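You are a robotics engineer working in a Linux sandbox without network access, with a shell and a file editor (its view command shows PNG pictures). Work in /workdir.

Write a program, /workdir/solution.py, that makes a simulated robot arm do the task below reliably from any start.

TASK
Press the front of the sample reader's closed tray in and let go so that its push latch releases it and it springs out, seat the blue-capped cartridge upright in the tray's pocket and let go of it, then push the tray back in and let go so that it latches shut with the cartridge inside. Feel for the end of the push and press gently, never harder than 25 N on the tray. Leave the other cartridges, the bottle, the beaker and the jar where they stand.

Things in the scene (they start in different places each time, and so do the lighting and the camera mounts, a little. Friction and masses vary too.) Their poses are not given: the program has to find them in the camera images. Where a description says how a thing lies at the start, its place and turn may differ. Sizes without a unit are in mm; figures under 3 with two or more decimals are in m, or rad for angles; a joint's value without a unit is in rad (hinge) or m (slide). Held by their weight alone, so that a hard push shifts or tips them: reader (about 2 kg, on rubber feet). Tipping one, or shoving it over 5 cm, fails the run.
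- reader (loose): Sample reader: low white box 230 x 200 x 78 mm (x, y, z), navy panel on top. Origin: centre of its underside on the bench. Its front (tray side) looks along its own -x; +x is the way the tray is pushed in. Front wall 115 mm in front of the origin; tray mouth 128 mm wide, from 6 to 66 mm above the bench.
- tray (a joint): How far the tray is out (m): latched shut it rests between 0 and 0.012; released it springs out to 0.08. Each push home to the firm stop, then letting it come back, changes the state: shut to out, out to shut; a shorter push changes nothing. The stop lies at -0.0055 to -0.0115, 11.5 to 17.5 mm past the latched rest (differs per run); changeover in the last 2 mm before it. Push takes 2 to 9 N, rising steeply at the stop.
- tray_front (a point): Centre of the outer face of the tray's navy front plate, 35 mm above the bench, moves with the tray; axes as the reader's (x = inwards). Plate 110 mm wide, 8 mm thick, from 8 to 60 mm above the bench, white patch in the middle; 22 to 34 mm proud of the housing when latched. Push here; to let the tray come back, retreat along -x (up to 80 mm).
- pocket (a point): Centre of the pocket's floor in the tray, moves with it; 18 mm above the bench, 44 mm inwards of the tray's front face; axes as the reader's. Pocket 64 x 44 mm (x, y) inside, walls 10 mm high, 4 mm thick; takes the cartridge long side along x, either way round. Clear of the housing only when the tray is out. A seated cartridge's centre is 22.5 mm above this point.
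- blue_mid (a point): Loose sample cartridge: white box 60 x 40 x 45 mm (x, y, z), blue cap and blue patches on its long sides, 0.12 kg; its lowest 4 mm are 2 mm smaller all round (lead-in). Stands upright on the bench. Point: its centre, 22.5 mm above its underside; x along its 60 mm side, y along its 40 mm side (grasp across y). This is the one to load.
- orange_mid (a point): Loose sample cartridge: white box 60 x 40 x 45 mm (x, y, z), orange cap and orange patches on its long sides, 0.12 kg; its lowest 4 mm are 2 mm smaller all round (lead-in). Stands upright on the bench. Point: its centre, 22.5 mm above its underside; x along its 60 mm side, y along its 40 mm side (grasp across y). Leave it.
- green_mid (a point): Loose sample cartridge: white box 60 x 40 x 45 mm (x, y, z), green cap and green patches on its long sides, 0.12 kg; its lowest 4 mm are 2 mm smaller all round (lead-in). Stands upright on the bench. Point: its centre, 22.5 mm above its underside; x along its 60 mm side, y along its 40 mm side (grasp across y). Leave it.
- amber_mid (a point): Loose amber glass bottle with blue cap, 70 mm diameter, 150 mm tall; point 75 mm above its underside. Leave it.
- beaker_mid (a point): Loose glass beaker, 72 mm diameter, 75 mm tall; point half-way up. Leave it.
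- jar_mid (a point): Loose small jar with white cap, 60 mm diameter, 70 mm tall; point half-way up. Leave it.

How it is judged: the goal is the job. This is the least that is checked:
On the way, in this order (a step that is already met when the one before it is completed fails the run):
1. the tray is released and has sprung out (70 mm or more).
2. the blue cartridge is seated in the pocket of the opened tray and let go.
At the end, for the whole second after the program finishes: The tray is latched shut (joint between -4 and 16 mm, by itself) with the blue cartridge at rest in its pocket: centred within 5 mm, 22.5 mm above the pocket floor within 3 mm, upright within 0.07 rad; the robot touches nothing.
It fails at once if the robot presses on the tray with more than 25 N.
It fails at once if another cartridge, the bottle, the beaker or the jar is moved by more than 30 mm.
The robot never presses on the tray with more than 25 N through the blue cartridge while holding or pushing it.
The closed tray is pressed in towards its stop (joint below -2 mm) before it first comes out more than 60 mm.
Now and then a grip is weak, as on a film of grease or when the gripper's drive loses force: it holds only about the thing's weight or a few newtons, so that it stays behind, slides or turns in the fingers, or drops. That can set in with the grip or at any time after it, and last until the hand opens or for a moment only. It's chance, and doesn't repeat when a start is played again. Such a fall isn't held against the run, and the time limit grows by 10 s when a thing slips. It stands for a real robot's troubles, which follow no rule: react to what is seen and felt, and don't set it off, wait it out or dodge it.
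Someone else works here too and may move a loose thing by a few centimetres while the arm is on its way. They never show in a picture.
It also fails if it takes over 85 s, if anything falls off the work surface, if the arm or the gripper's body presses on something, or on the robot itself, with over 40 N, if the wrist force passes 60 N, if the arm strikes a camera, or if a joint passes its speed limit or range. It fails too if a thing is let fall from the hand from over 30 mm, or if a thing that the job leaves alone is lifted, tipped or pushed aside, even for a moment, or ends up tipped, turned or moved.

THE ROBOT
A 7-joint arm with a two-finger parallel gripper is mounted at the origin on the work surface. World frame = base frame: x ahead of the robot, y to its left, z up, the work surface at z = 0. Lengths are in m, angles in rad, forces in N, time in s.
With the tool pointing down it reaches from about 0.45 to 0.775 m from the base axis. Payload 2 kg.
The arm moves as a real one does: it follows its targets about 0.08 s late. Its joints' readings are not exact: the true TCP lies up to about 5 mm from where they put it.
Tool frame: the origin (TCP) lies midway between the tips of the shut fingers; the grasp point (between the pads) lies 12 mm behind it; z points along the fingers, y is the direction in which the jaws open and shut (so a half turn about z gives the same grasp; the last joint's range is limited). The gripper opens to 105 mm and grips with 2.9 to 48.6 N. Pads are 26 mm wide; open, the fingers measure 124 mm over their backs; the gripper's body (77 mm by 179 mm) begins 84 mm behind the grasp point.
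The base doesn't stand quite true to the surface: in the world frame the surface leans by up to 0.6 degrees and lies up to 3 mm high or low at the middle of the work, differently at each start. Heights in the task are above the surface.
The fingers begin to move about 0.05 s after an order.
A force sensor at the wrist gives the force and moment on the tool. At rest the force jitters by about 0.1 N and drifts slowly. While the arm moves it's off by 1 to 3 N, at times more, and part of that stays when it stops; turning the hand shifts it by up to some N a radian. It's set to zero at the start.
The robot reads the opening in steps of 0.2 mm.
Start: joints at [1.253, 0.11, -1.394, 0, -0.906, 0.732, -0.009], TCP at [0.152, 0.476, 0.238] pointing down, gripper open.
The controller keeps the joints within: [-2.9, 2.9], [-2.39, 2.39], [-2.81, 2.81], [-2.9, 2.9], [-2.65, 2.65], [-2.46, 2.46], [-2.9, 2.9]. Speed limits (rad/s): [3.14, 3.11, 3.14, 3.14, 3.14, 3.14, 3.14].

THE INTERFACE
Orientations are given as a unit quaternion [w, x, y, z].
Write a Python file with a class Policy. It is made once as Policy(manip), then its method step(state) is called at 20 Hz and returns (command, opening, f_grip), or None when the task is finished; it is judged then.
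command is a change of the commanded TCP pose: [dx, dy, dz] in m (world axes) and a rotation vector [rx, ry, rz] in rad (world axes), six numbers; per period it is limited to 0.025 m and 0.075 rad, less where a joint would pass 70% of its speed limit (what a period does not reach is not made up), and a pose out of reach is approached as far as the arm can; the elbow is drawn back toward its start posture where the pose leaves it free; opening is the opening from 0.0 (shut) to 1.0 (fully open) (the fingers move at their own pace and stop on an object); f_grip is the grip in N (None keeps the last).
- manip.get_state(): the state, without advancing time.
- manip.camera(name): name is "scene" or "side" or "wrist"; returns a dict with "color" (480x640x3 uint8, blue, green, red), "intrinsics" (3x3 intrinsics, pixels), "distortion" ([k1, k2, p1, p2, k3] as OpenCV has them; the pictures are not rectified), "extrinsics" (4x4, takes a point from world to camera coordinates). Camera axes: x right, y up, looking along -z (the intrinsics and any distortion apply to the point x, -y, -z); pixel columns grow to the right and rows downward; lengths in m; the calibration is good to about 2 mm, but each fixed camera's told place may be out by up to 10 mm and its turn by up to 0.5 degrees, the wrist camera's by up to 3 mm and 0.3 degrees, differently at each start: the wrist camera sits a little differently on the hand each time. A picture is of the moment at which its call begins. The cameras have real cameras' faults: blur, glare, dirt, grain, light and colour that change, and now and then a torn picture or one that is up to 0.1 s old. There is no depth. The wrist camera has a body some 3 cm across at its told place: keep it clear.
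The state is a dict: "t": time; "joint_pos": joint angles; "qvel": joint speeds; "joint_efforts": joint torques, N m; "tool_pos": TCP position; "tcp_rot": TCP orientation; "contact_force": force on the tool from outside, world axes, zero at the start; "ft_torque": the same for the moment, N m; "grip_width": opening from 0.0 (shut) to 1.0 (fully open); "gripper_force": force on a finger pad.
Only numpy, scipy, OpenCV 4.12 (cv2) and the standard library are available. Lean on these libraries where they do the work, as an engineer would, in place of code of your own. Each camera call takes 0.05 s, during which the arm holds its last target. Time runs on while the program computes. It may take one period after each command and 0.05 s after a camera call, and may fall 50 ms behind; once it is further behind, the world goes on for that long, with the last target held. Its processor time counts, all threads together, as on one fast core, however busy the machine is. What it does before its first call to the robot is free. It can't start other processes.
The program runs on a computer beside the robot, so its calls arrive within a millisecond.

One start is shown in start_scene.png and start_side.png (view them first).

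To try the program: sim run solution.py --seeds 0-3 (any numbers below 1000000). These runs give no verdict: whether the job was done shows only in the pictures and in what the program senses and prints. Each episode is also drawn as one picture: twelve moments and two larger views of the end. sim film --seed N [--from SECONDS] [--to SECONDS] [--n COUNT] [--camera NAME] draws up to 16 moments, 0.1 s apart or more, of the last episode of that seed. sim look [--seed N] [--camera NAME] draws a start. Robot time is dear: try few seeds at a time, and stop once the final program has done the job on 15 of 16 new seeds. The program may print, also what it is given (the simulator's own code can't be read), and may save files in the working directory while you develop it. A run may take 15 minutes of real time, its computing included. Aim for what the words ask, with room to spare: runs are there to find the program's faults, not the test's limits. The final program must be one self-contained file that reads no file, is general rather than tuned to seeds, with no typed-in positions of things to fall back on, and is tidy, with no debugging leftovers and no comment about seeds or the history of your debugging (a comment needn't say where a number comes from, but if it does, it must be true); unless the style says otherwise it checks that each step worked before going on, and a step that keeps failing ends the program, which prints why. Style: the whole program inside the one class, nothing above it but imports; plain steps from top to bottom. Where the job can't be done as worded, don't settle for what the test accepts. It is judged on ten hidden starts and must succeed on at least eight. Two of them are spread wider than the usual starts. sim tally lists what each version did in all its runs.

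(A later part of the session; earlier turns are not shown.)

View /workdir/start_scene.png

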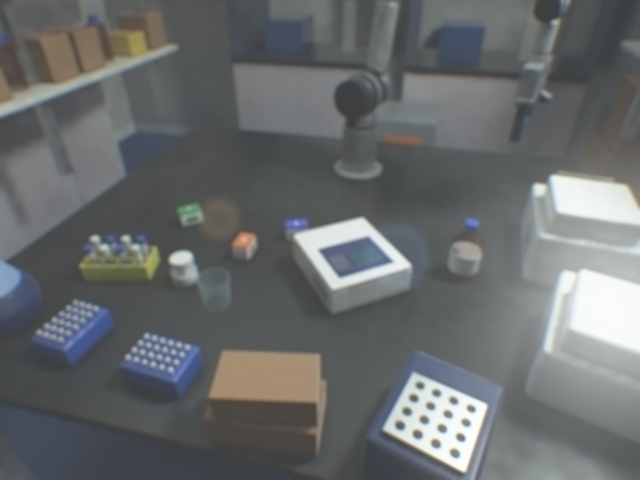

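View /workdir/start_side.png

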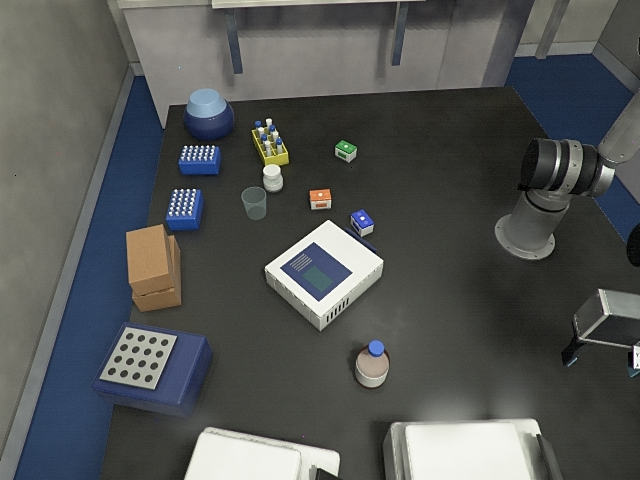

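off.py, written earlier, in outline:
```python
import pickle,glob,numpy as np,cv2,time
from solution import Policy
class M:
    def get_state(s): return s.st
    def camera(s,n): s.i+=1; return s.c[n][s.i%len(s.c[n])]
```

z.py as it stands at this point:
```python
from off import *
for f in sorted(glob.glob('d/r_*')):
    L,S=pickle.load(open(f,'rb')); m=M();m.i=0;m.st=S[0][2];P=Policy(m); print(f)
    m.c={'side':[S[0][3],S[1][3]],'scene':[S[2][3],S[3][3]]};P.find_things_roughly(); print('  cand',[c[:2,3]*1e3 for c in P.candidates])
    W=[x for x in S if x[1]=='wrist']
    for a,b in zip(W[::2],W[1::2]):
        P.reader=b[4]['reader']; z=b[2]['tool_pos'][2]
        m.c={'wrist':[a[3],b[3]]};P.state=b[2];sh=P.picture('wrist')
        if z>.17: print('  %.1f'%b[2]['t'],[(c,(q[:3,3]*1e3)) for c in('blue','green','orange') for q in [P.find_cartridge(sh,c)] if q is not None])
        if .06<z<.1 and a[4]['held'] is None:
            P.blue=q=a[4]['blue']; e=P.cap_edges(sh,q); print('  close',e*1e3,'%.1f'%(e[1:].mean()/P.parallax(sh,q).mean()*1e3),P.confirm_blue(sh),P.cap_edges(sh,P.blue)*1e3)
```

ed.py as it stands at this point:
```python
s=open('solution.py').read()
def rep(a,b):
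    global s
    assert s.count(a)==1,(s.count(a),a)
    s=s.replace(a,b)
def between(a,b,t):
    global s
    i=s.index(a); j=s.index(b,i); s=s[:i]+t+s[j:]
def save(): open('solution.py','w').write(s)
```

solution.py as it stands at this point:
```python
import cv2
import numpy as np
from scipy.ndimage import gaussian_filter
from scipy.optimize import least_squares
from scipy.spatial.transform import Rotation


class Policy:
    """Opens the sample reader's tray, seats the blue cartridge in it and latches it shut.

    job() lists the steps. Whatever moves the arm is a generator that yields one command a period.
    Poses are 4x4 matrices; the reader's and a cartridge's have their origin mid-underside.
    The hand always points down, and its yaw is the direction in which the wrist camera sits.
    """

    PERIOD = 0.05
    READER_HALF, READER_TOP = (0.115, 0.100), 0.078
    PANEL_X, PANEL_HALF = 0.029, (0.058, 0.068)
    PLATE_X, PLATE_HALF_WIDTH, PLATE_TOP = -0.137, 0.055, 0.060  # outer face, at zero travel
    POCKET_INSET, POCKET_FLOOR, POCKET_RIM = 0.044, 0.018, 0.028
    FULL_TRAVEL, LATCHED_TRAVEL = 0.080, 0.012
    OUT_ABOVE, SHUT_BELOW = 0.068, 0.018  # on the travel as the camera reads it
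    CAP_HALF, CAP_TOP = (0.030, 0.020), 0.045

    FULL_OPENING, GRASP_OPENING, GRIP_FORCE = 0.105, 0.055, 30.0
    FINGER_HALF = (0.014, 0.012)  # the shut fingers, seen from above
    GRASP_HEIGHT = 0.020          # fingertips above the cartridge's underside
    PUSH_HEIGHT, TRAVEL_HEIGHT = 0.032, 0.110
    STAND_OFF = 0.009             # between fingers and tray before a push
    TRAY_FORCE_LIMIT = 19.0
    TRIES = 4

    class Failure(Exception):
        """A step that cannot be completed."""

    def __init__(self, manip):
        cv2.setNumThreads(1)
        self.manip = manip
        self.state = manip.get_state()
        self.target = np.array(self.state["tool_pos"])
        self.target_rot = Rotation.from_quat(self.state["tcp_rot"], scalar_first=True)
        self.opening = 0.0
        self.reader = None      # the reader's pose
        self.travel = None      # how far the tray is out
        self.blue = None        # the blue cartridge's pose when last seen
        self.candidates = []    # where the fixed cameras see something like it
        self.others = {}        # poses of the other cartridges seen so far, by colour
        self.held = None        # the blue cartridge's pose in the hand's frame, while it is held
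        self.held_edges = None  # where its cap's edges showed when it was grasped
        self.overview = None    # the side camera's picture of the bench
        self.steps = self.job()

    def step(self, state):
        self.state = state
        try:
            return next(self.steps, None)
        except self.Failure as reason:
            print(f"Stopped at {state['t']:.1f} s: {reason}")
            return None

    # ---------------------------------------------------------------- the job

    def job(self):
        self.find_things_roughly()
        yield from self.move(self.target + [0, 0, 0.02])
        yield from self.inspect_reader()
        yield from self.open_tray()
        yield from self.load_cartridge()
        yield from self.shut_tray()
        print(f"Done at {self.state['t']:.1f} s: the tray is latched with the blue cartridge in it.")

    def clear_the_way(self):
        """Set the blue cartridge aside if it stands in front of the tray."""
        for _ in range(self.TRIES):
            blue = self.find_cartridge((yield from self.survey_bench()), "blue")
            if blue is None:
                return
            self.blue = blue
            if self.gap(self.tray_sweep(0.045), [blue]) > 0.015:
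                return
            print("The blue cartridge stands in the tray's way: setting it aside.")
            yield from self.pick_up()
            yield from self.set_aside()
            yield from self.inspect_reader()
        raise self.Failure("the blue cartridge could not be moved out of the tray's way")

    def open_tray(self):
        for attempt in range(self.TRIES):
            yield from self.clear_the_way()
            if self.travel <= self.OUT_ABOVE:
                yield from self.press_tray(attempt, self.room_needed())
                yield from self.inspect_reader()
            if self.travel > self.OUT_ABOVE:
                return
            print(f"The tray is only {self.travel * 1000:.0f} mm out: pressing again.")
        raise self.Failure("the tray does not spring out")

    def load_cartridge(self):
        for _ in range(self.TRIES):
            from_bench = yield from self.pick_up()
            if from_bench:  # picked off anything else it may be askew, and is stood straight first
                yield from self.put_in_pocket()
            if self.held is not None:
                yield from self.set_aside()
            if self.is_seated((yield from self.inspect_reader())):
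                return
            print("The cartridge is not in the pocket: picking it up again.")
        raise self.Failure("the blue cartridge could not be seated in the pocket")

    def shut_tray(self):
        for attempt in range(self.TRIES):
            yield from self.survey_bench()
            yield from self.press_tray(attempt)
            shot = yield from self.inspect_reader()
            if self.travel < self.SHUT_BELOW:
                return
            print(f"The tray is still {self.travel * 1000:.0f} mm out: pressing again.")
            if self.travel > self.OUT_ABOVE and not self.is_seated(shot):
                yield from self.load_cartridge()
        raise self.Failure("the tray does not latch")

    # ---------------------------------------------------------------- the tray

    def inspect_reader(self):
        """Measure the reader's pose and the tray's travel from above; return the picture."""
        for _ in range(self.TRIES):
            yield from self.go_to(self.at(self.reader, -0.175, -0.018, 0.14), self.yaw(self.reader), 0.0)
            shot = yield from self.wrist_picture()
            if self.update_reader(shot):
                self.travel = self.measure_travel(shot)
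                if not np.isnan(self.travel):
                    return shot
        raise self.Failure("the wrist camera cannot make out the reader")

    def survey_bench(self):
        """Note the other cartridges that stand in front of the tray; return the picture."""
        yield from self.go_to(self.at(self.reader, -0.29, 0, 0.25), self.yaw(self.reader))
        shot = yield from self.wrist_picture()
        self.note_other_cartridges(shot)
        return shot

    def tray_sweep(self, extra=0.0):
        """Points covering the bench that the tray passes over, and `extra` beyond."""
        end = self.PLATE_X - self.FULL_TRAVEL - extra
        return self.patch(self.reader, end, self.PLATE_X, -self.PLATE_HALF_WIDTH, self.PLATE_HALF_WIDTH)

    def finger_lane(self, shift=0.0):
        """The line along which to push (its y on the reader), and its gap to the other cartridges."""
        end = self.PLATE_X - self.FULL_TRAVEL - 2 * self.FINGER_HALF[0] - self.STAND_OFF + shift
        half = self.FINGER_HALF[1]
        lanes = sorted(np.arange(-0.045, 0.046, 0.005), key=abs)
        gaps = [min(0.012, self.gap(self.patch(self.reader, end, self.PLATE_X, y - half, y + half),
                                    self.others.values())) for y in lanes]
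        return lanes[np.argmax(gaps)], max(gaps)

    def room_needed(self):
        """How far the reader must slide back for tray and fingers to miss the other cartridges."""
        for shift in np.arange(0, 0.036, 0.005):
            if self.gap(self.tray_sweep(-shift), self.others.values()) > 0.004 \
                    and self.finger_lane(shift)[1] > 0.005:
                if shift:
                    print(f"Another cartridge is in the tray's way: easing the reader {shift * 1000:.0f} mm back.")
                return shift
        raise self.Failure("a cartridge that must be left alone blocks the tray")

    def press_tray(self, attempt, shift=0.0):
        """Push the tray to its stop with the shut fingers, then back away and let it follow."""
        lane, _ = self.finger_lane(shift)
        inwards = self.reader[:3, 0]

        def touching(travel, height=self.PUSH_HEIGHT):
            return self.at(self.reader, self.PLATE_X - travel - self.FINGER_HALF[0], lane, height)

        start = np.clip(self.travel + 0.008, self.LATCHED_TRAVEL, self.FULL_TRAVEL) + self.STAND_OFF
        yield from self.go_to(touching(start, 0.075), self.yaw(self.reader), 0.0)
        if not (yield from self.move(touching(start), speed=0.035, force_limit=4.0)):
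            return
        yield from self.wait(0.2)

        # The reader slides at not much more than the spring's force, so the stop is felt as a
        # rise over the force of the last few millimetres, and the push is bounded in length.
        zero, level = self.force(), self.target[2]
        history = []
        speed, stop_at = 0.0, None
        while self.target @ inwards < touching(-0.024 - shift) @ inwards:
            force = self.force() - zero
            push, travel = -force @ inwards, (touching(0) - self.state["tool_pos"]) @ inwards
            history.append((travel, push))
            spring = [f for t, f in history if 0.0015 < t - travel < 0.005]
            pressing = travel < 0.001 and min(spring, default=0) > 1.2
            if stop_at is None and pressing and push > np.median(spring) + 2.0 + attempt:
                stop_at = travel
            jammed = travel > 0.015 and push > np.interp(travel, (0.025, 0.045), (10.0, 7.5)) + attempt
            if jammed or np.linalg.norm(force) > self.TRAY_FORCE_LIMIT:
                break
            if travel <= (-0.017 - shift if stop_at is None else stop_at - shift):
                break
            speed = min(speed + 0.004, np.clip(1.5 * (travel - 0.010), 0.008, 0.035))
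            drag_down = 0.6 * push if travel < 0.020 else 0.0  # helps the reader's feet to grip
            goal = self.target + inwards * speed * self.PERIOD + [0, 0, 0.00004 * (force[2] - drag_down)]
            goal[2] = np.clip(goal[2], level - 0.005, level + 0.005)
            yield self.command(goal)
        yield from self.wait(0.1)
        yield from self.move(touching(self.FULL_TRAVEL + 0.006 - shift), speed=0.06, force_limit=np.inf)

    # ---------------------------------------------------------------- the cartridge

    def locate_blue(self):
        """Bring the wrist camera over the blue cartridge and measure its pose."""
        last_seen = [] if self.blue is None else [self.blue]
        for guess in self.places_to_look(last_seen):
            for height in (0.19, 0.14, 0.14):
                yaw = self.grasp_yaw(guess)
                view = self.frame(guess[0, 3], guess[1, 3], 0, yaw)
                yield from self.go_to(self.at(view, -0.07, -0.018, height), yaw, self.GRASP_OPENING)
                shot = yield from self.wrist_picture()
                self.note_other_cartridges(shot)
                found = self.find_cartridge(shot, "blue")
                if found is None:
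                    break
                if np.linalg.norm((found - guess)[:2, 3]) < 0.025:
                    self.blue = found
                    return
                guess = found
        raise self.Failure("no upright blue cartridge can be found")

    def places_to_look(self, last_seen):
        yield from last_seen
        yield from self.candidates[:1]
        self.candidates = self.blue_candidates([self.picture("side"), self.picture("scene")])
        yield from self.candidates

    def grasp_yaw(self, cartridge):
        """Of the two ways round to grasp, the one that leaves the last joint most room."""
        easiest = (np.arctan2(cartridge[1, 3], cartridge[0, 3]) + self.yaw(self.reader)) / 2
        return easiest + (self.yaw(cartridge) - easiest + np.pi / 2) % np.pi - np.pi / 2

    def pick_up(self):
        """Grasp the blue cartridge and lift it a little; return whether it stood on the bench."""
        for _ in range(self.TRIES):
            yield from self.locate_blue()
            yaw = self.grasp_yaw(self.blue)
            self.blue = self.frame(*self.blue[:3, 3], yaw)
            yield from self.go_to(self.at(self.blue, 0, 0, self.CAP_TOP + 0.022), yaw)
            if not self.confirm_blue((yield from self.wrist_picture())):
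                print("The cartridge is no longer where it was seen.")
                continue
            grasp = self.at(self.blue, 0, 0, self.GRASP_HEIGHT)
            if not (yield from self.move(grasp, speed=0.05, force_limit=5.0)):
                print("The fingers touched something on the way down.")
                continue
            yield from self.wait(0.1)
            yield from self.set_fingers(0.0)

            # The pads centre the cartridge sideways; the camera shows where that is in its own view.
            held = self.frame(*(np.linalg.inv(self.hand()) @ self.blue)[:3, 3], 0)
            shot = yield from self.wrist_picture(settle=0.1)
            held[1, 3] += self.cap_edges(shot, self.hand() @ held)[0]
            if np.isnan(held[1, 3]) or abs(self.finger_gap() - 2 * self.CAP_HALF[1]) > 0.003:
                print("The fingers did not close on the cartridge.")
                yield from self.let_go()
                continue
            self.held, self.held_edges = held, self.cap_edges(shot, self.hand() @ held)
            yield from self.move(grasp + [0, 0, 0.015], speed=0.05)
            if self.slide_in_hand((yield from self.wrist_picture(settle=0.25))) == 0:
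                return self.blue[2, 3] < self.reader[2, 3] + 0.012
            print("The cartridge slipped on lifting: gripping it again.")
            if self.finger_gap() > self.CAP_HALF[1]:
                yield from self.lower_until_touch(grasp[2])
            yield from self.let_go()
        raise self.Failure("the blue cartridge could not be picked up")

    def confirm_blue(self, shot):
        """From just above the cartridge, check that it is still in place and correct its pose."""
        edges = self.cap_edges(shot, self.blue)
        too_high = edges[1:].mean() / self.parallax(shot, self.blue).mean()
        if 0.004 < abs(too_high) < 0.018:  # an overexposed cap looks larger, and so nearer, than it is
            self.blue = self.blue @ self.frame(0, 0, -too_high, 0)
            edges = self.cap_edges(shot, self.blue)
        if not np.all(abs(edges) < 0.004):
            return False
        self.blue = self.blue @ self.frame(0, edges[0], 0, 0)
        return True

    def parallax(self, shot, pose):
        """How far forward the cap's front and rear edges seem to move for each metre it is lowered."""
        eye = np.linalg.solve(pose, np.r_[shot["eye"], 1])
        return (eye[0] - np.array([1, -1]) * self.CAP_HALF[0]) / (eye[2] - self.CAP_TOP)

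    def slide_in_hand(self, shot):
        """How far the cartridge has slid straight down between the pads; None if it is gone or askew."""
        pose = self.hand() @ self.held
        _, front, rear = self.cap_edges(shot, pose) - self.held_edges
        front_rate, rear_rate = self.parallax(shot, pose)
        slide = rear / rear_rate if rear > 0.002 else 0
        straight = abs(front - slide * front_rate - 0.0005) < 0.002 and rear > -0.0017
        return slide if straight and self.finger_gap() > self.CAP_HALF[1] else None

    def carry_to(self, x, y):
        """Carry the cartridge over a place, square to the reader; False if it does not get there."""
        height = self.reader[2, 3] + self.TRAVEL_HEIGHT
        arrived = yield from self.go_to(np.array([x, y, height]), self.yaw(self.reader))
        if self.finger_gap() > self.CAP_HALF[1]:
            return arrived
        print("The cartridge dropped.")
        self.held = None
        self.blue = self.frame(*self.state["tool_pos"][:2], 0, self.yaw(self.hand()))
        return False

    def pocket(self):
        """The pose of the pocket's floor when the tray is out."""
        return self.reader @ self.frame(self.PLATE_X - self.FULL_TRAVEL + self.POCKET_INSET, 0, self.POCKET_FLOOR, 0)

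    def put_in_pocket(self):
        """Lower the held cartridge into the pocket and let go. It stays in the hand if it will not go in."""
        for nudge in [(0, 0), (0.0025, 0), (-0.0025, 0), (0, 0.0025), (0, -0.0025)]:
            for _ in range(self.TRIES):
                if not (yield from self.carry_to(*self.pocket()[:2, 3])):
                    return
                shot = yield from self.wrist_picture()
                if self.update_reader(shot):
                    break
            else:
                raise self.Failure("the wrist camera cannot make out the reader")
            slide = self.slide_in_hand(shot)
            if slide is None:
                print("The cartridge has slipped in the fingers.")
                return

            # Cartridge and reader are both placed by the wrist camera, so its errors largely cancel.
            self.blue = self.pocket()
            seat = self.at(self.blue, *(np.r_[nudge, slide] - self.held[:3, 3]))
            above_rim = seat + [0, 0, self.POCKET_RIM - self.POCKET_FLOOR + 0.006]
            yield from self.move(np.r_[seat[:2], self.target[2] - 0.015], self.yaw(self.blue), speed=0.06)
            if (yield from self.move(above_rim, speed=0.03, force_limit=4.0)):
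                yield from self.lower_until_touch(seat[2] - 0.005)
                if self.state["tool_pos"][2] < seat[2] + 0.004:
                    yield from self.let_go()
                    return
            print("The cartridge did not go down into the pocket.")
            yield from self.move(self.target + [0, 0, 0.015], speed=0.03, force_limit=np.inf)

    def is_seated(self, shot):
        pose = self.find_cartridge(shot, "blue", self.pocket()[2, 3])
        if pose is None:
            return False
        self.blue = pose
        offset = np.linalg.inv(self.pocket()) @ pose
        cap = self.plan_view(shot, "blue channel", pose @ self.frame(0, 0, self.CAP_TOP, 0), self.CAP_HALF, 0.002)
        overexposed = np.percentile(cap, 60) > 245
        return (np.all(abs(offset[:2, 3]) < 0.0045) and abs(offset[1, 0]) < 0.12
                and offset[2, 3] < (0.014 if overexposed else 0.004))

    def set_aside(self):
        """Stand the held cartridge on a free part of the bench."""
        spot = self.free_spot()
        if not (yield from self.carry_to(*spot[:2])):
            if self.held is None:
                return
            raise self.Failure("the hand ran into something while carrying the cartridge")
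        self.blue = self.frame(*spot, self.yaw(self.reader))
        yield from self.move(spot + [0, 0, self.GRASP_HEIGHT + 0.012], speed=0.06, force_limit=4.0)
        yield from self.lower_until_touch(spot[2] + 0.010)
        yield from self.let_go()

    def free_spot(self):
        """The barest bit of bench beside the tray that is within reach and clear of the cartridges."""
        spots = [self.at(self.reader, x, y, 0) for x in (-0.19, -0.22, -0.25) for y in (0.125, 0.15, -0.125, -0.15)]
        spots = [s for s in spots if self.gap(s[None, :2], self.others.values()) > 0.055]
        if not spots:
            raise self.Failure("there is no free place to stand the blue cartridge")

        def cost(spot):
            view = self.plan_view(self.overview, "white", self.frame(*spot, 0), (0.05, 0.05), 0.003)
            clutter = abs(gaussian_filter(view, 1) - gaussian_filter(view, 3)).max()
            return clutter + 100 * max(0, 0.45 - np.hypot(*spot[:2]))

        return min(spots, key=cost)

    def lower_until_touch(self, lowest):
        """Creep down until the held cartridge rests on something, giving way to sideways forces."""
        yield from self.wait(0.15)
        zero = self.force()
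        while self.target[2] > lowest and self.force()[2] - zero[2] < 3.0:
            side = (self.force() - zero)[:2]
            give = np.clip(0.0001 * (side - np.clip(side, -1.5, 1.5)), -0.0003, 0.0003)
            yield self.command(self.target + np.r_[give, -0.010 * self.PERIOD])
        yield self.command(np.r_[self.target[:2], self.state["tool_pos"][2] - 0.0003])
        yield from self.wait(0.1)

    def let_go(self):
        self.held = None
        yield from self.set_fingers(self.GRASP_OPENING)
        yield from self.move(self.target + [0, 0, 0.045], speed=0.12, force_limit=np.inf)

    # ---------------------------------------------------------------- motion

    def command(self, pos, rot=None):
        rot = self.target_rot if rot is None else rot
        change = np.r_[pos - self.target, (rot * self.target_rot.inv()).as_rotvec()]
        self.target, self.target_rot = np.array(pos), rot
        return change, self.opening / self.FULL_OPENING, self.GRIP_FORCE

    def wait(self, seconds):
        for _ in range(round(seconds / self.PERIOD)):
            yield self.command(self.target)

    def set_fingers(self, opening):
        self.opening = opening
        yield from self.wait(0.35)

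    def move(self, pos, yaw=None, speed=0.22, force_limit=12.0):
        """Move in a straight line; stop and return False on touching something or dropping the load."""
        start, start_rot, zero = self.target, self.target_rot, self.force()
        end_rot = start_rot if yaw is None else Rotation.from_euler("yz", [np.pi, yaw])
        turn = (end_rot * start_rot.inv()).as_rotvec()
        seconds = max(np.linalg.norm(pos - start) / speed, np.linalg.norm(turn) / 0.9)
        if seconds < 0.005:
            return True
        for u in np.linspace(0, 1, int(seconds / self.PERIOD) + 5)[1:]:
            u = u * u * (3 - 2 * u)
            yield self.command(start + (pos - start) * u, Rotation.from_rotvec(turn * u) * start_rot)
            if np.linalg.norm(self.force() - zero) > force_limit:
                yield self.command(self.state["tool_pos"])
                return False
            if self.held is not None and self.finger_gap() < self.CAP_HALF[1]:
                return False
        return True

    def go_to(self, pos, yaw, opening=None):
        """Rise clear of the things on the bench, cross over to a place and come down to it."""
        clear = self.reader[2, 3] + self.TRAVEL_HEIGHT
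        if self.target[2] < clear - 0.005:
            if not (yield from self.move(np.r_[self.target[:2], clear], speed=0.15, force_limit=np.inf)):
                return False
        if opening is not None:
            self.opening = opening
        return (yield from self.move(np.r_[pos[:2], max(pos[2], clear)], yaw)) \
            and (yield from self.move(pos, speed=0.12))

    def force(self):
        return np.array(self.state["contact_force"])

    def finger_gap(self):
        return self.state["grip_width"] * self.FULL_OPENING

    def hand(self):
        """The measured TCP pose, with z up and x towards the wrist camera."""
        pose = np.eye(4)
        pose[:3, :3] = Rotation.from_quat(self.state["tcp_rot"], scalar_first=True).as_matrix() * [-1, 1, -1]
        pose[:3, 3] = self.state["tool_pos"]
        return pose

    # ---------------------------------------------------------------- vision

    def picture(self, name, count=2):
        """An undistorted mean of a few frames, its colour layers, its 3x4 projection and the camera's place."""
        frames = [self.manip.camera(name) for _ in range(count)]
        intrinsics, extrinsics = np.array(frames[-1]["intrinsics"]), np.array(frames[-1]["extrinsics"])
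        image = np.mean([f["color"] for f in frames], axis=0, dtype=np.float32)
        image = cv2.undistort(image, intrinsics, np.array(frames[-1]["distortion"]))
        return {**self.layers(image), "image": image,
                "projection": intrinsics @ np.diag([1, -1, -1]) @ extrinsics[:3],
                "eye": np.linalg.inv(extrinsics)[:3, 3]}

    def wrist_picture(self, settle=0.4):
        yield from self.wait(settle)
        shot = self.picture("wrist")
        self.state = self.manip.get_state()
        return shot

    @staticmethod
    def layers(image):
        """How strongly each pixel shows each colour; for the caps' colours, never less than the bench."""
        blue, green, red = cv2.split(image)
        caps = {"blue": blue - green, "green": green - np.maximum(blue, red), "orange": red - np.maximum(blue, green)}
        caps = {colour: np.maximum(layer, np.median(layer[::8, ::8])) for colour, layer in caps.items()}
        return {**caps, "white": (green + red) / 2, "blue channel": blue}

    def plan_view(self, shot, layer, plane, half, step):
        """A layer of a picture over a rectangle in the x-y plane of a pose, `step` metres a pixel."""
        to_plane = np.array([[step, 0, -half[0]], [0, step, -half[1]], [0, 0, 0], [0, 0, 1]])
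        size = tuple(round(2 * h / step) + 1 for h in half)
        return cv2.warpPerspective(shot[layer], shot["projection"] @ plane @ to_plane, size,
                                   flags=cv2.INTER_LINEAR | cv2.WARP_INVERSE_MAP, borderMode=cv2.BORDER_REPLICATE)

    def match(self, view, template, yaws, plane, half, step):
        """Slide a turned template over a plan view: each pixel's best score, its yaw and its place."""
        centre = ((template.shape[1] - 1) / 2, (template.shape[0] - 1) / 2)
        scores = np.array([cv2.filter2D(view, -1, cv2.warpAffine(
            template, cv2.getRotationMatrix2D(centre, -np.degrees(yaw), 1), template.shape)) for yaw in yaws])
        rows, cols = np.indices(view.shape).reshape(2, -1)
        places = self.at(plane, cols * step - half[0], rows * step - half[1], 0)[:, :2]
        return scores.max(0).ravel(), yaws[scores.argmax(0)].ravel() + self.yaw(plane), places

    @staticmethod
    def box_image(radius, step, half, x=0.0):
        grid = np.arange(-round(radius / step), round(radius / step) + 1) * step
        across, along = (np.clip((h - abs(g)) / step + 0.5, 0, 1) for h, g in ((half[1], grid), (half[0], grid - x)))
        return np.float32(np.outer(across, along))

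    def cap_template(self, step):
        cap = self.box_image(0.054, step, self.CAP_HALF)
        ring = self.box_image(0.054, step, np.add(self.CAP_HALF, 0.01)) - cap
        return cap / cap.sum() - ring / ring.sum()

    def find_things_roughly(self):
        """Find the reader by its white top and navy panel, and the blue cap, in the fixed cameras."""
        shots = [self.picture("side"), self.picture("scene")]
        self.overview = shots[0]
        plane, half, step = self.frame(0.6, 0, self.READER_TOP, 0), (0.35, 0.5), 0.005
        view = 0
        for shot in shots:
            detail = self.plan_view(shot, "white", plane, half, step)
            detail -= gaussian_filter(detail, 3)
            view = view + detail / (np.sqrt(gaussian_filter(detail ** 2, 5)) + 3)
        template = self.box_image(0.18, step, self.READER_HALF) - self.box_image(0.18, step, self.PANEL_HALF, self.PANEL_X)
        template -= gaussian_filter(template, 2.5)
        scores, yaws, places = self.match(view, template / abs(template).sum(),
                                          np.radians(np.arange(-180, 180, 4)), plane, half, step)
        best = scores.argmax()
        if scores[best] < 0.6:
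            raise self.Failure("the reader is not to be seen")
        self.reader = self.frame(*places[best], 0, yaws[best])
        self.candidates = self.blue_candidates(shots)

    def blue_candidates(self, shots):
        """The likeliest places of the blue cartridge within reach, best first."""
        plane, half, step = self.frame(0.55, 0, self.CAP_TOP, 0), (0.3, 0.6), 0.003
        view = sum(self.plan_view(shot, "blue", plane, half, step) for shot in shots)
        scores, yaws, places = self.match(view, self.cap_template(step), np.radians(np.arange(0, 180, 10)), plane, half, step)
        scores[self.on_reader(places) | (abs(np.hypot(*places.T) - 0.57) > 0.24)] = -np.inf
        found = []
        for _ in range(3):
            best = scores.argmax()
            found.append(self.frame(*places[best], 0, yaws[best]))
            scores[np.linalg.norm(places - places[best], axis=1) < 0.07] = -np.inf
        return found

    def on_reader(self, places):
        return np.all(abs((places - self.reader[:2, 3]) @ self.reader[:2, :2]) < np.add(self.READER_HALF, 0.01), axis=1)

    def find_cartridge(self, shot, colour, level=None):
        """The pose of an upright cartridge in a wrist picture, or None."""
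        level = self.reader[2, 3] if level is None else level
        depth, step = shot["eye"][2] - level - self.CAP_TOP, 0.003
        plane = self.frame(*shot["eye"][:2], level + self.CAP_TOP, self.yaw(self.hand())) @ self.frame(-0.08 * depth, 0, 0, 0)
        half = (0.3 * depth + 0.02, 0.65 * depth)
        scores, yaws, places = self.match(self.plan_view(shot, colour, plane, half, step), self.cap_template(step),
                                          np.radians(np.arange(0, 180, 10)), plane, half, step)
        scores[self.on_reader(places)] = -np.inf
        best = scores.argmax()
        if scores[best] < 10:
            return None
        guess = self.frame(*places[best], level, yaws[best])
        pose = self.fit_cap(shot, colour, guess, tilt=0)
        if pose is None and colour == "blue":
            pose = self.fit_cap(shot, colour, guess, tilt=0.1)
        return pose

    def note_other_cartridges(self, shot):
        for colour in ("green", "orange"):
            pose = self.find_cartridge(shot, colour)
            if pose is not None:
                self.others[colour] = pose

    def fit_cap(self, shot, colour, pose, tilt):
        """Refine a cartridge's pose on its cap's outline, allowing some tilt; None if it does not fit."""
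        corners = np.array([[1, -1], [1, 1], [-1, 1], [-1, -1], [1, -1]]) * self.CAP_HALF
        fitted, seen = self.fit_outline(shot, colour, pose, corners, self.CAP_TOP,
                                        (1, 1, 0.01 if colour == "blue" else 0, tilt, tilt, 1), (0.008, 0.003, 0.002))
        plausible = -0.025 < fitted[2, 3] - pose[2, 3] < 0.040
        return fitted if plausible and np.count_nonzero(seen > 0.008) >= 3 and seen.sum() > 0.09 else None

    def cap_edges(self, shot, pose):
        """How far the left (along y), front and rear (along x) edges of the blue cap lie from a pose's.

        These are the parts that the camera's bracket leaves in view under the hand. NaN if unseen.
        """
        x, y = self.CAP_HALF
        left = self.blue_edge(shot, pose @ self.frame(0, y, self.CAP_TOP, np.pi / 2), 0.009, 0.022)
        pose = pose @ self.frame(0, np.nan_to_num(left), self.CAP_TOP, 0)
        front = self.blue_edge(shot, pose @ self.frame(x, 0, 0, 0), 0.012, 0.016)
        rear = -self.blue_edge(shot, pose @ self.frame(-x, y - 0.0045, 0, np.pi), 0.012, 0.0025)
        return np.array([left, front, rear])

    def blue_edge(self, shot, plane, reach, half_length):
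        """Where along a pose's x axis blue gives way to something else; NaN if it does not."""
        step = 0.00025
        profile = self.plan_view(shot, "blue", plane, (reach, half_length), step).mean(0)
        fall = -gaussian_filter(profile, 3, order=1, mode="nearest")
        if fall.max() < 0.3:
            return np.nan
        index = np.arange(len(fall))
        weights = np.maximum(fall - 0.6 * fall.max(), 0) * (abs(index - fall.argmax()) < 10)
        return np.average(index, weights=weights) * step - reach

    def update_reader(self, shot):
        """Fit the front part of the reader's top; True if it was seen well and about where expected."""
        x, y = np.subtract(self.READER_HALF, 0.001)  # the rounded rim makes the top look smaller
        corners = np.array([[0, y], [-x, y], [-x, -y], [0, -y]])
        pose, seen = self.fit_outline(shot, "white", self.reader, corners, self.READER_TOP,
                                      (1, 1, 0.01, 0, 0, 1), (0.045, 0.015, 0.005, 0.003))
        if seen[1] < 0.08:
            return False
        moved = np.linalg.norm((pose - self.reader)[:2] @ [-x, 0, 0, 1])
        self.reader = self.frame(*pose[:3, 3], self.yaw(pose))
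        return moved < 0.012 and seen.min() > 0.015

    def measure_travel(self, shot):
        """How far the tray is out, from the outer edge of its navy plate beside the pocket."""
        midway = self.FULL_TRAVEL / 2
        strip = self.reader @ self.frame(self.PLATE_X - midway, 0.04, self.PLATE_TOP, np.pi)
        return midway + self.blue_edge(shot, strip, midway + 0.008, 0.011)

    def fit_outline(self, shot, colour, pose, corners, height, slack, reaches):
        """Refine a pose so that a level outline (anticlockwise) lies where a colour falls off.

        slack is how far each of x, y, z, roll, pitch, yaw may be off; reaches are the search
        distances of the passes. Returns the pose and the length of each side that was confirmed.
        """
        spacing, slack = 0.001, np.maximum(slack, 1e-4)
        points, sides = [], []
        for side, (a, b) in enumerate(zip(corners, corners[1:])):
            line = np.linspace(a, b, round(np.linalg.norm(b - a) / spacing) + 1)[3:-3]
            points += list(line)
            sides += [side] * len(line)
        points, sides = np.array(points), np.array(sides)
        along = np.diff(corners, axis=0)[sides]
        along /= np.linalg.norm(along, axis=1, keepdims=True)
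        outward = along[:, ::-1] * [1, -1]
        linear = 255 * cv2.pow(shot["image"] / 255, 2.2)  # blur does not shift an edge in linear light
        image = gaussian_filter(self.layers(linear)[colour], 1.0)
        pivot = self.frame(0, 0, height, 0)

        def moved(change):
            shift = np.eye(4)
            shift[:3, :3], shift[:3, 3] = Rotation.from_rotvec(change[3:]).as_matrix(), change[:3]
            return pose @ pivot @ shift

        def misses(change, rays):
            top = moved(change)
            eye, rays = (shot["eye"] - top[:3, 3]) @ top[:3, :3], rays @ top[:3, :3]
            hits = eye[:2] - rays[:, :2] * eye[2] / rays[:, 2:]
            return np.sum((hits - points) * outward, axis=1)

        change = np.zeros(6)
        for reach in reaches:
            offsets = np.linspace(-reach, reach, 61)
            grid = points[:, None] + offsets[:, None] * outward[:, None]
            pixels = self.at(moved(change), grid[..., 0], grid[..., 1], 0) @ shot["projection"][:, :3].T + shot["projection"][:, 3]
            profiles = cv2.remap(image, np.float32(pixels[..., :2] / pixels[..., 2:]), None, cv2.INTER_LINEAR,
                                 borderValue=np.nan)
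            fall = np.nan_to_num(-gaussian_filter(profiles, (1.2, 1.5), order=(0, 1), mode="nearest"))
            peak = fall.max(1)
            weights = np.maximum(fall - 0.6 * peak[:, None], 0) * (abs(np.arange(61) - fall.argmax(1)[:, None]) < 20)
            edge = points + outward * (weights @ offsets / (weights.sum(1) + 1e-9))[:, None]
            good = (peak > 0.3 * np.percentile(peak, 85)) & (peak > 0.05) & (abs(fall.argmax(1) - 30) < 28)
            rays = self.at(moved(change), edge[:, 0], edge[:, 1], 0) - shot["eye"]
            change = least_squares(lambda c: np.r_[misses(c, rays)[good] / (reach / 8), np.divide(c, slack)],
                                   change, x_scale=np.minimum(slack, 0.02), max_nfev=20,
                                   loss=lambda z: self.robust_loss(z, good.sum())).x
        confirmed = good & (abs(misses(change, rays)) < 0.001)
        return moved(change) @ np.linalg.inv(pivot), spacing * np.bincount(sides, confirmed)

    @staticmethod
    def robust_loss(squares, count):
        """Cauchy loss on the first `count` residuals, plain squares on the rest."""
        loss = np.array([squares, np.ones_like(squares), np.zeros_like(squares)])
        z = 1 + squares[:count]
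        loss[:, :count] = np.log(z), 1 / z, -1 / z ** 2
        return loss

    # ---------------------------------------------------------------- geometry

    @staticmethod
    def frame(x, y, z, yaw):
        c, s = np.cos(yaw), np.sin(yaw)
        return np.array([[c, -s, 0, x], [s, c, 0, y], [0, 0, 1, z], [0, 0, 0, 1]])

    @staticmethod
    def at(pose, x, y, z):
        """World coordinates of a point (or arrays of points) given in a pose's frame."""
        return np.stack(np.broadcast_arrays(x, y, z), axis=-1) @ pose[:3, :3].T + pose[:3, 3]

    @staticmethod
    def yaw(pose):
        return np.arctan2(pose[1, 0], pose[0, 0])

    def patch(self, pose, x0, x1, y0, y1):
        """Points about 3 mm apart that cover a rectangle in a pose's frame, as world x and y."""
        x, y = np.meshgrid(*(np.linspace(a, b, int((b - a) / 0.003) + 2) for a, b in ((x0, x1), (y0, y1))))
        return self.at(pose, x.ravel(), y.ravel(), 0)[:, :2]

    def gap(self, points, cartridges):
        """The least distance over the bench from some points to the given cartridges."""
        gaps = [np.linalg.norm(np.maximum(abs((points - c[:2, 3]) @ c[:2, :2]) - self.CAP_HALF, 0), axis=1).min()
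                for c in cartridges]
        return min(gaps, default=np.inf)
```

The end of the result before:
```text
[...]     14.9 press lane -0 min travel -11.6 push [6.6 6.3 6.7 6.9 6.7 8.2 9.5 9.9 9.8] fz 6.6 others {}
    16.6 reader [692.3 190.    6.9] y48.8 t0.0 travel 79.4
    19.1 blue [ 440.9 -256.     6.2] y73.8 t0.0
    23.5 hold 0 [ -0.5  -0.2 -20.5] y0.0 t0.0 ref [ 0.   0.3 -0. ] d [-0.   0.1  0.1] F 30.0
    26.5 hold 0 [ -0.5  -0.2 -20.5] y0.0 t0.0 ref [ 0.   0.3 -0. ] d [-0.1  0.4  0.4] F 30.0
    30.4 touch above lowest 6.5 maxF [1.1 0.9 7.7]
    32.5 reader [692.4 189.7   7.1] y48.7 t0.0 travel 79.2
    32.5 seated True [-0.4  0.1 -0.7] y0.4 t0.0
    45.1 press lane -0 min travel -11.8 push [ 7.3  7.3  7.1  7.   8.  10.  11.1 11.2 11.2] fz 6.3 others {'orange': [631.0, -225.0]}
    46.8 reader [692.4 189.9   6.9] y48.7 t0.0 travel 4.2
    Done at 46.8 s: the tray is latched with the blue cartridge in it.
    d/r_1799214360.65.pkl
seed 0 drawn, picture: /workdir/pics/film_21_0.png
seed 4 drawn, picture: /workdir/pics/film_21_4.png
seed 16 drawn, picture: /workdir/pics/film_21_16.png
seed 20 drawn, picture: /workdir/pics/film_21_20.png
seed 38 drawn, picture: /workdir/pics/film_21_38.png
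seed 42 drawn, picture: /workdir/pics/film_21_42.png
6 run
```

```bash
cd /workdir; cat > z.py <<'E'
from off import *
T=[]
for f in sorted(glob.glob('d/r_*'))[-10:]:
    L,S=pickle.load(open(f,'rb')); m=M();m.i=0;m.st=S[0][2];P=Policy(m)
    W=[x for x in S if x[1]=='wrist']
    for a,b in zip(W[::2],W[1::2]):
        if b[2]['tool_pos'][2]<.033 and a[4]['held'] is None:
            m.c={'wrist':[a[3],b[3]]};P.state=b[2];sh=P.picture('wrist')
            print(f,P.plan_view(sh,'blue',P.hand()@P.frame(0,.02,.025,np.pi/2),(.012,.022),.001).mean(0).round().astype(int)); T.append(b[3]['color'][215:425,260:450])
cv2.imwrite('m.png',cv2.resize(np.vstack([np.hstack(T[:5]),np.hstack(T[-5:])]),None,fx=2,fy=2))
E
python3 z.py
```

View /workdir/m.png

```text
d/r_1799214128.23.pkl [66 66 66 65 65 63 63 62 63 57 44 27 17 22 31 35 33 32 29 22 10  1  0  0  0]
d/r_1799214130.62.pkl [54 54 53 52 51 49 48 47 47 44 35 22 11 13 17 20 19 18 17 14  9  2 -1 -1 -1]
d/r_1799214135.56.pkl [83 83 82 81 79 78 77 70 51 30 15 17 24 31 30 30 28 24 13  2 -1 -2 -1 -2 -1]
d/r_1799214314.74.pkl [85 83 82 80 78 75 72 70 68 67 57 39 24 22 34 45 46 44 42 38 28 12  1  0  0]
d/r_1799214317.60.pkl [100 101 102 103 104 105 105 106 106 107  96  71  41  22  21  21  22  22  22  22  20  17  10   1   0]
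d/r_1799214331.42.pkl [76 76 75 74 73 72 70 69 68 64 51 34 19 19 26 28 27 23 20 19 16 10  3  3  2]
d/r_1799214331.42.pkl [77 77 77 78 78 78 79 79 79 81 70 49 30 21 22 26 29 26 23 22 18 11  2  2  2]
d/r_1799214343.35.pkl [86 87 88 89 86 85 84 83 80 71 58 42 33 43 51 50 50 47 42 33 17  3  3  2  2]
d/r_1799214343.35.pkl [98 98 98 97 95 94 93 92 92 80 63 40 34 45 52 53 50 46 41 33 16  2  2  2  2]
d/r_1799214360.65.pkl [48 77 83 82 80 78 76 74 73 72 70 57 40 19 15 21 29 32 31 29 28 26 20  9  1]
d/r_1799214368.80.pkl [104 104 105 105 105 104 103 104 103  91  69  40  22  21  23  23  22  20  19  17  13   4   0   1   0]
d/r_1799214368.80.pkl [92 91 90 88 85 82 79 75 71 62 49 29 20 26 35 36 34 31 27 22 14  5  1  1  0]
```

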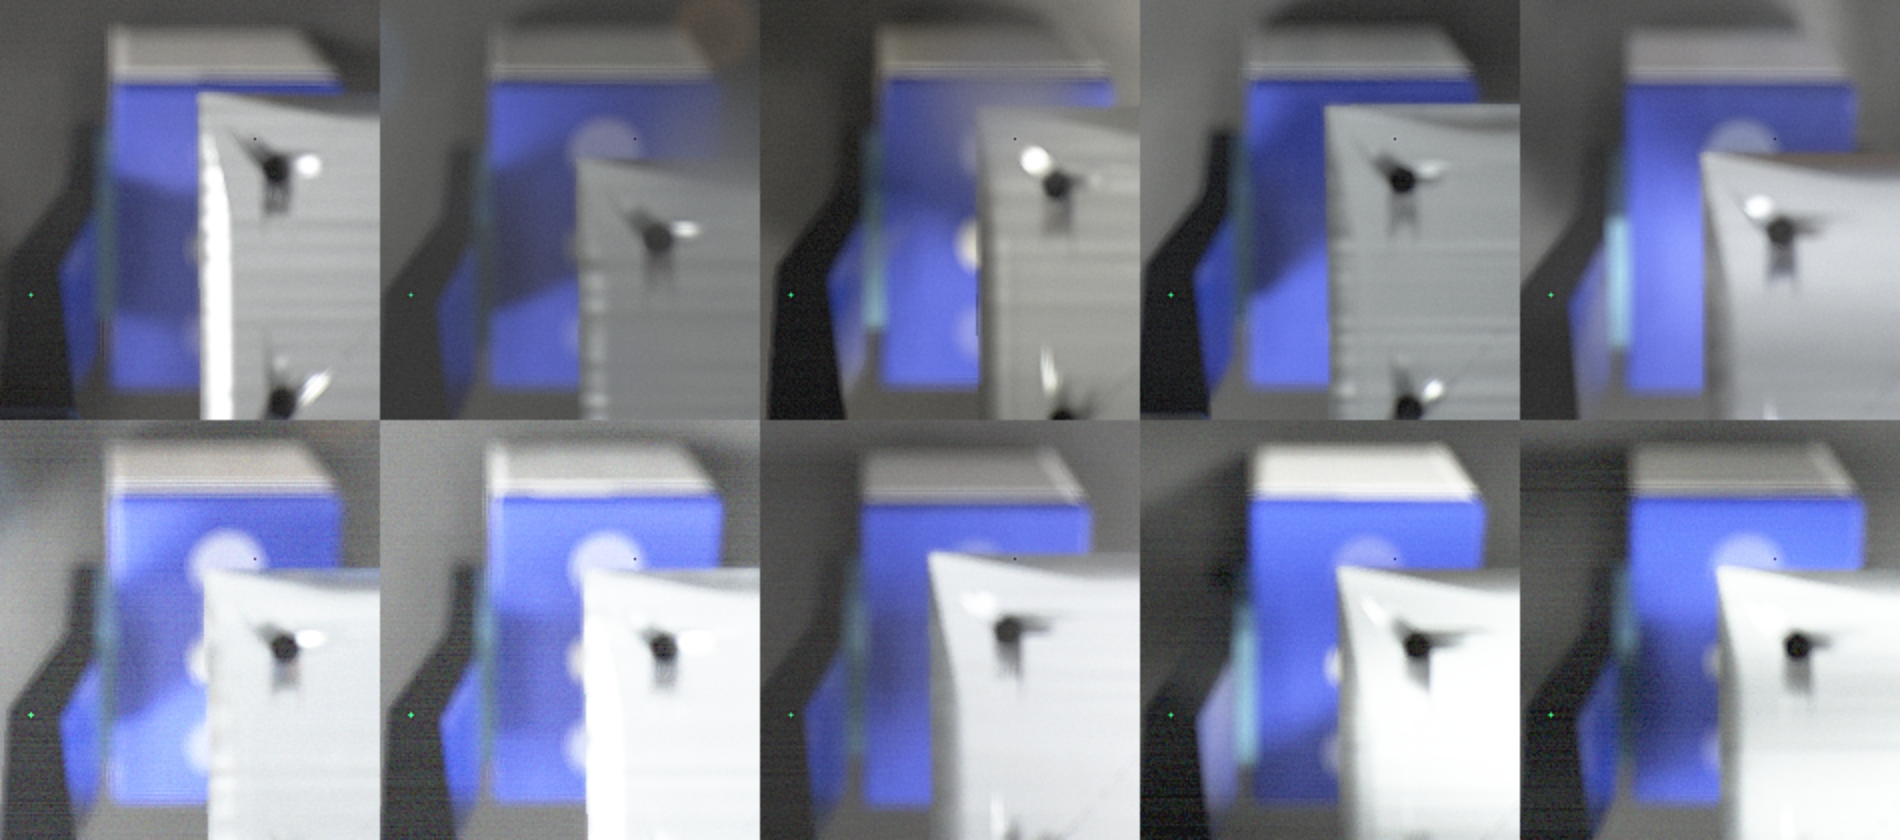

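```bash
cd /workdir; python3 - <<'E'
from ed import *
rep("pose @ self.frame(0, y, self.CAP_TOP, np.pi / 2), 0.009, 0.022)","pose @ self.frame(x - 0.010, y, self.CAP_TOP, np.pi / 2), 0.009, 0.007)")
rep('''        These are the parts that the camera's bracket leaves in view under the hand. NaN if unseen.
''','''        They are read where neither the camera's bracket hides them nor the finger mirrors them.
        An edge that is not seen is NaN.
''')
between('    def carry_to','    def pocket','''    def carry_to(self, x, y):
        """Carry the cartridge over a place, square to the reader; False if it drops."""
        height = self.reader[2, 3] + self.TRAVEL_HEIGHT
        yield from self.go_to(np.array([x, y, height]), self.yaw(self.reader), speed=0.17)
        return self.still_held()

    def still_held(self):
        """Whether the fingers have the cartridge; if they have just lost it, note where."""
        if self.held is not None and self.finger_gap() < self.CAP_HALF[1]:
            print("The cartridge dropped.")
            self.held = None
            self.blue = self.frame(*self.state["tool_pos"][:2], 0, self.yaw(self.hand()))
        return self.held is not None

''')
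between('        for nudge in [(0, 0)','    def is_seated','''        for _ in range(self.TRIES):
            if not (yield from self.carry_to(*self.pocket()[:2, 3])):
                return
            shot = yield from self.wrist_picture()
            if self.update_reader(shot):
                break
        else:
            raise self.Failure("the wrist camera cannot make out the reader")
        slide = self.slide_in_hand(shot)
        if slide is None:
            print("The cartridge has slipped in the fingers.")
            return

        # Cartridge and reader are both placed by the wrist camera, so its errors largely cancel.
        self.blue = self.pocket()
        seat = self.at(self.blue, *([0, 0, slide] - self.held[:3, 3]))
        above_rim = seat + [0, 0, self.POCKET_RIM - self.POCKET_FLOOR + 0.005]
        yield from self.move(np.r_[seat[:2], self.target[2] - 0.010], self.yaw(self.blue), speed=0.06)
        if not self.still_held() or not (yield from self.move(above_rim, speed=0.03, force_limit=4.5)):
            print("The cartridge did not get down to the pocket.")
            return
        for nudge in 0.0035 * np.array([[0, 0, 0], [1, 0, 0], [-1, 0, 0], [0, 1, 0], [0, -1, 0]]):
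            yield from self.move(above_rim + self.blue[:3, :3] @ nudge, speed=0.03, force_limit=4.5)
            if not self.still_held():
                return
            yield from self.lower_until_touch(seat[2] - 0.005)
            if self.state["tool_pos"][2] < seat[2] + 0.004:
                yield from self.let_go()
                return
            print("The cartridge stands on the pocket's rim.")
            yield from self.move(np.r_[self.target[:2], above_rim[2]], speed=0.03, force_limit=np.inf)

''')
between('    def set_aside','    def free_spot','''    def set_aside(self, margin):
        """Stand the held cartridge on a free part of the bench, creeping down the last `margin`."""
        spot = self.free_spot()
        if not (yield from self.carry_to(*spot[:2])):
            return
        self.blue = self.frame(*spot, self.yaw(self.reader))
        yield from self.move(spot + [0, 0, self.GRASP_HEIGHT + margin], speed=0.06, force_limit=4.5)
        if self.still_held():
            yield from self.lower_until_touch(spot[2] + 0.010)
            yield from self.let_go()

''')
rep('''            if self.held is not None:
                yield from self.set_aside()''','''            if self.still_held():
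                yield from self.set_aside(margin=0.028)  # it may have slid down to the fingertips''')
rep("yield from self.set_aside()","yield from self.set_aside(margin=0.014)")
between('    def go_to','    def force(','''    def go_to(self, pos, yaw, opening=None, speed=0.22):
        """Rise clear of the things on the bench, cross over to a place and come down to it."""
        clear = self.reader[2, 3] + self.TRAVEL_HEIGHT
        if self.target[2] < clear - 0.005:
            yield from self.move(np.r_[self.target[:2], clear], speed=0.13, force_limit=np.inf)
        if opening is not None:
            self.opening = opening
        for waypoint, pace in ((np.r_[pos[:2], max(pos[2], clear)], speed), (pos, 0.12)):
            arrived = yield from self.move(waypoint, yaw, pace)
            if self.held is not None and not self.still_held():
                return
            if not arrived:
                raise self.Failure("the hand ran into something")

''')
rep('''            u = u * u * (3 - 2 * u)
''','''            if self.held is not None and self.finger_gap() < self.CAP_HALF[1]:
                return False
            u = u * u * (3 - 2 * u)
''')
rep('''                return False
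            if self.held is not None and self.finger_gap() < self.CAP_HALF[1]:
                return False
        return True''','''                return False
        return True''')
rep('''                    self.blue = found
''','''                    self.blue, self.candidates = found, []
''')
rep("self.move(touching(start), speed=0.035, force_limit=4.0)","self.move(touching(start), speed=0.035, force_limit=4.5)")
save()
E
cat > drop.txt <<'E'

Dev=Policy
class Policy(Dev):
    # emulated upsets: loosen the fingers briefly at a chosen point of the first carry
    n=0;k=0
    def carry_to(s,*a):
        s.n+=1; s.t0=s.state['t']; r=yield from super().carry_to(*a); return r
    def step(s,st):
        r=super().step(st)
        if r is not None and s.n==1 and st['t']-s.t0>T_ and s.k<K_:
            s.k+=1; s.p('LOOSEN'); return r[0],O_,r[2]
        return r
E
for cfg in "0 1.7 3 0.45" "3 0.45 1 0.40" "6 2.3 4 0.45"; do set -- $cfg; cat solution.py wrap.txt drop.txt | sed "s/>T_/>$2/;s/<K_/<$3/;s/,O_,/,$4,/" > devdrop.py; sim run devdrop.py --seeds $1; done
```

```text
seed 0: ran (78.97 s, 1.22 s of it while the program computed)
  peaks (forces smoothed over 0.04 s; joint_speed as a share of its limit): {'wrist_N': 14.17, 'joint_speed': 0.24}
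  printed:
    4.1 reader [663.3 106.4   8.4] y29.2 t0.0 travel 3.7
    15.3 press lane -0 min travel -14.1 push [5.8 6.6 6.5 6.7 7.9 9.2 9.7 9.7 8.1] fz 6.6 others {}
    17.0 reader [663.5 106.5   8.3] y29.1 t0.0 travel 78.5
    18.3 blue [ 618.2 -108.1   19. ] y0.0 t0.0
    22.8 hold 0 [ -0.1  -0.4 -20.4] y0.0 t0.0 ref [-0.   1.7 -0.4] d [-0.4  0.1  0.3] F 29.9
    24.6 LOOSEN
    24.6 LOOSEN
    24.7 LOOSEN
    25.2 hold None [ -0.1  -0.4 -20.4] y0.0 t0.0 ref [-0.   1.7 -0.4] d [ -3.4 -11.    nan] F 0.0
    The cartridge has slipped in the fingers.
    The cartridge dropped.
    26.1 reader [663.4 106.3   8.4] y29.0 t0.0 travel 78.4
    26.1 seated True [-0.4 -4.1 -2.9] y0.2 t0.0
    33.3 press lane -0 min travel 37.8 push [3.9 4.3 4.7 5.9 6.6 9.  7.  7.2 4. ] fz 1.6 others {}
    35.1 reader [666.4 108.1   8.5] y29.2 t0.0 travel 78.4
    The tray is still 78 mm out: pressing again.
    35.1 seated False [-1.2 -4.7 -3.8] y0.1 t0.0
    36.2 blue [517.8  19.4  22.3] y29.3 t0.0
    40.2 hold 0 [ -0.6  -3.7 -20.3] y0.0 t0.0 ref [-0.   1.9  1.5] d [0.4 0.1 0.2] F 29.5
    45.7 touch above lowest 16.3 maxF [ 2.   0.8 10.3]
    48.5 reader [666.6 107.9   8.4] y29.2 t0.0 travel 78.6
    48.5 seated False [-14.8 145.5  -8.8] y0.2 t0.0
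    The cartridge is not in the pocket: picking it up again.
    50.0 blue [426.2 146.9  20.4] y29.3 t0.0
    54.5 hold 0 [ -0.2  -0.7 -20.5] y0.0 t0.0 ref [-0.   1.7  0.2] d [-0.1  0.1  0.2] F 30.0
    56.8 hold 0 [ -0.2  -0.7 -20.5] y0.0 t0.0 ref [-0.   1.7  0.2] d [-1.  -0.   0.8] F 30.0
    60.8 touch above lowest 5.9 maxF [1.6 0.6 9.1]
    62.9 reader [666.6 108.    8.4] y29.2 t0.0 travel 78.4
    62.9 seated True [ 2.1 -0.2  5.3] y0.0 t0.0
    75.8 press lane -0 min travel -14.3 push [ 7.3  7.3  7.4  8.   9.7 11.5 11.9 11.9 10.5] fz 8.1 others {'orange': [494.0, -199.0]}
    77.6 reader [666.5 108.    8.6] y29.2 t0.0 travel 3.8
    Done at 77.6 s: the tray is latched with the blue cartridge in it.
    d/r_1799214516.01.pkl
seed 0 drawn, picture: /workdir/pics/film_22_0.png
1 run
seed 3: ran (42.3 s, 1.3 s of it while the program computed)
  peaks (forces smoothed over 0.04 s; joint_speed as a share of its limit): {'wrist_N': 11.97, 'joint_speed': 0.4}; upsets: ['blue was moved 25 mm at 3.7 s']
  printed:
    4.4 reader [642.2  82.5   2.3] y45.2 t0.0 travel 7.6
    15.1 press lane -0 min travel -10.8 push [ 6.5  6.9  7.2  6.7  7.4  9.  10.   9.9  9.8] fz 6.4 others {'green': [466.0, -185.0], 'orange': [605.0, -197.0]}
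    16.8 reader [642.1  82.7   2.1] y45.3 t0.0 travel 80.4
    18.9 blue [ 565.4 -291.5    1.1] y62.0 t0.0
    23.3 hold 0 [ -0.1  -0.8 -20.4] y0.0 t0.0 ref [ 0.  1. -1.] d [-0.2 -0.   0.2] F 30.0
    23.7 LOOSEN
    The cartridge dropped.
    25.8 reader [642.1  82.5   2.3] y45.2 t0.0 travel 80.3
    25.8 seated False [-146.2 -209.6  -20.3] y16.8 t0.0
    The cartridge is not in the pocket: picking it up again.
    Stopped at 40.7 s: no upright blue cartridge can be found
    d/r_1799214565.68.pkl
seed 3 drawn, picture: /workdir/pics/film_23_3.png
1 run
seed 6: ran (36.43 s, 1.18 s of it while the program computed)
  peaks (forces smoothed over 0.04 s; joint_speed as a share of its limit): {'wrist_N': 12.37, 'joint_speed': 0.54}
  printed:
    4.0 reader [631.5 164.1   8.1] y39.4 t0.0 travel 6.1
    14.9 press lane -0 min travel -10.8 push [6.4 5.9 6.3 6.7 6.6 8.2 9.3 9.5 9.6] fz 6.8 others {'green': [509.0, -234.0]}
    16.6 reader [631.4 164.3   8.1] y39.5 t0.0 travel 79.6
    18.5 blue [ 707.8 -140.     6.6] y19.3 t0.0
    22.8 hold 0 [ -0.5  -1.7 -20.4] y0.0 t0.0 ref [-0.   0.9 -0.5] d [-0.2  0.1  0.2] F 30.0
    25.1 LOOSEN
    25.2 LOOSEN
    25.2 LOOSEN
    25.3 LOOSEN
    25.9 hold None [ -0.5  -1.7 -20.4] y0.0 t0.0 ref [-0.   0.9 -0.5] d [nan nan nan] F 0.0
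    The cartridge has slipped in the fingers.
    The cartridge dropped.
    26.8 reader [631.4 164.1   8.1] y39.4 t0.0 travel 54.1
    26.8 seated False [  0.4  -0.3 -26.1] y0.0 t0.0
    The cartridge is not in the pocket: picking it up again.
    Stopped at 34.9 s: no upright blue cartridge can be found
    d/r_1799214613.33.pkl
seed 6 drawn, picture: /workdir/pics/film_24_6.png
1 run
```

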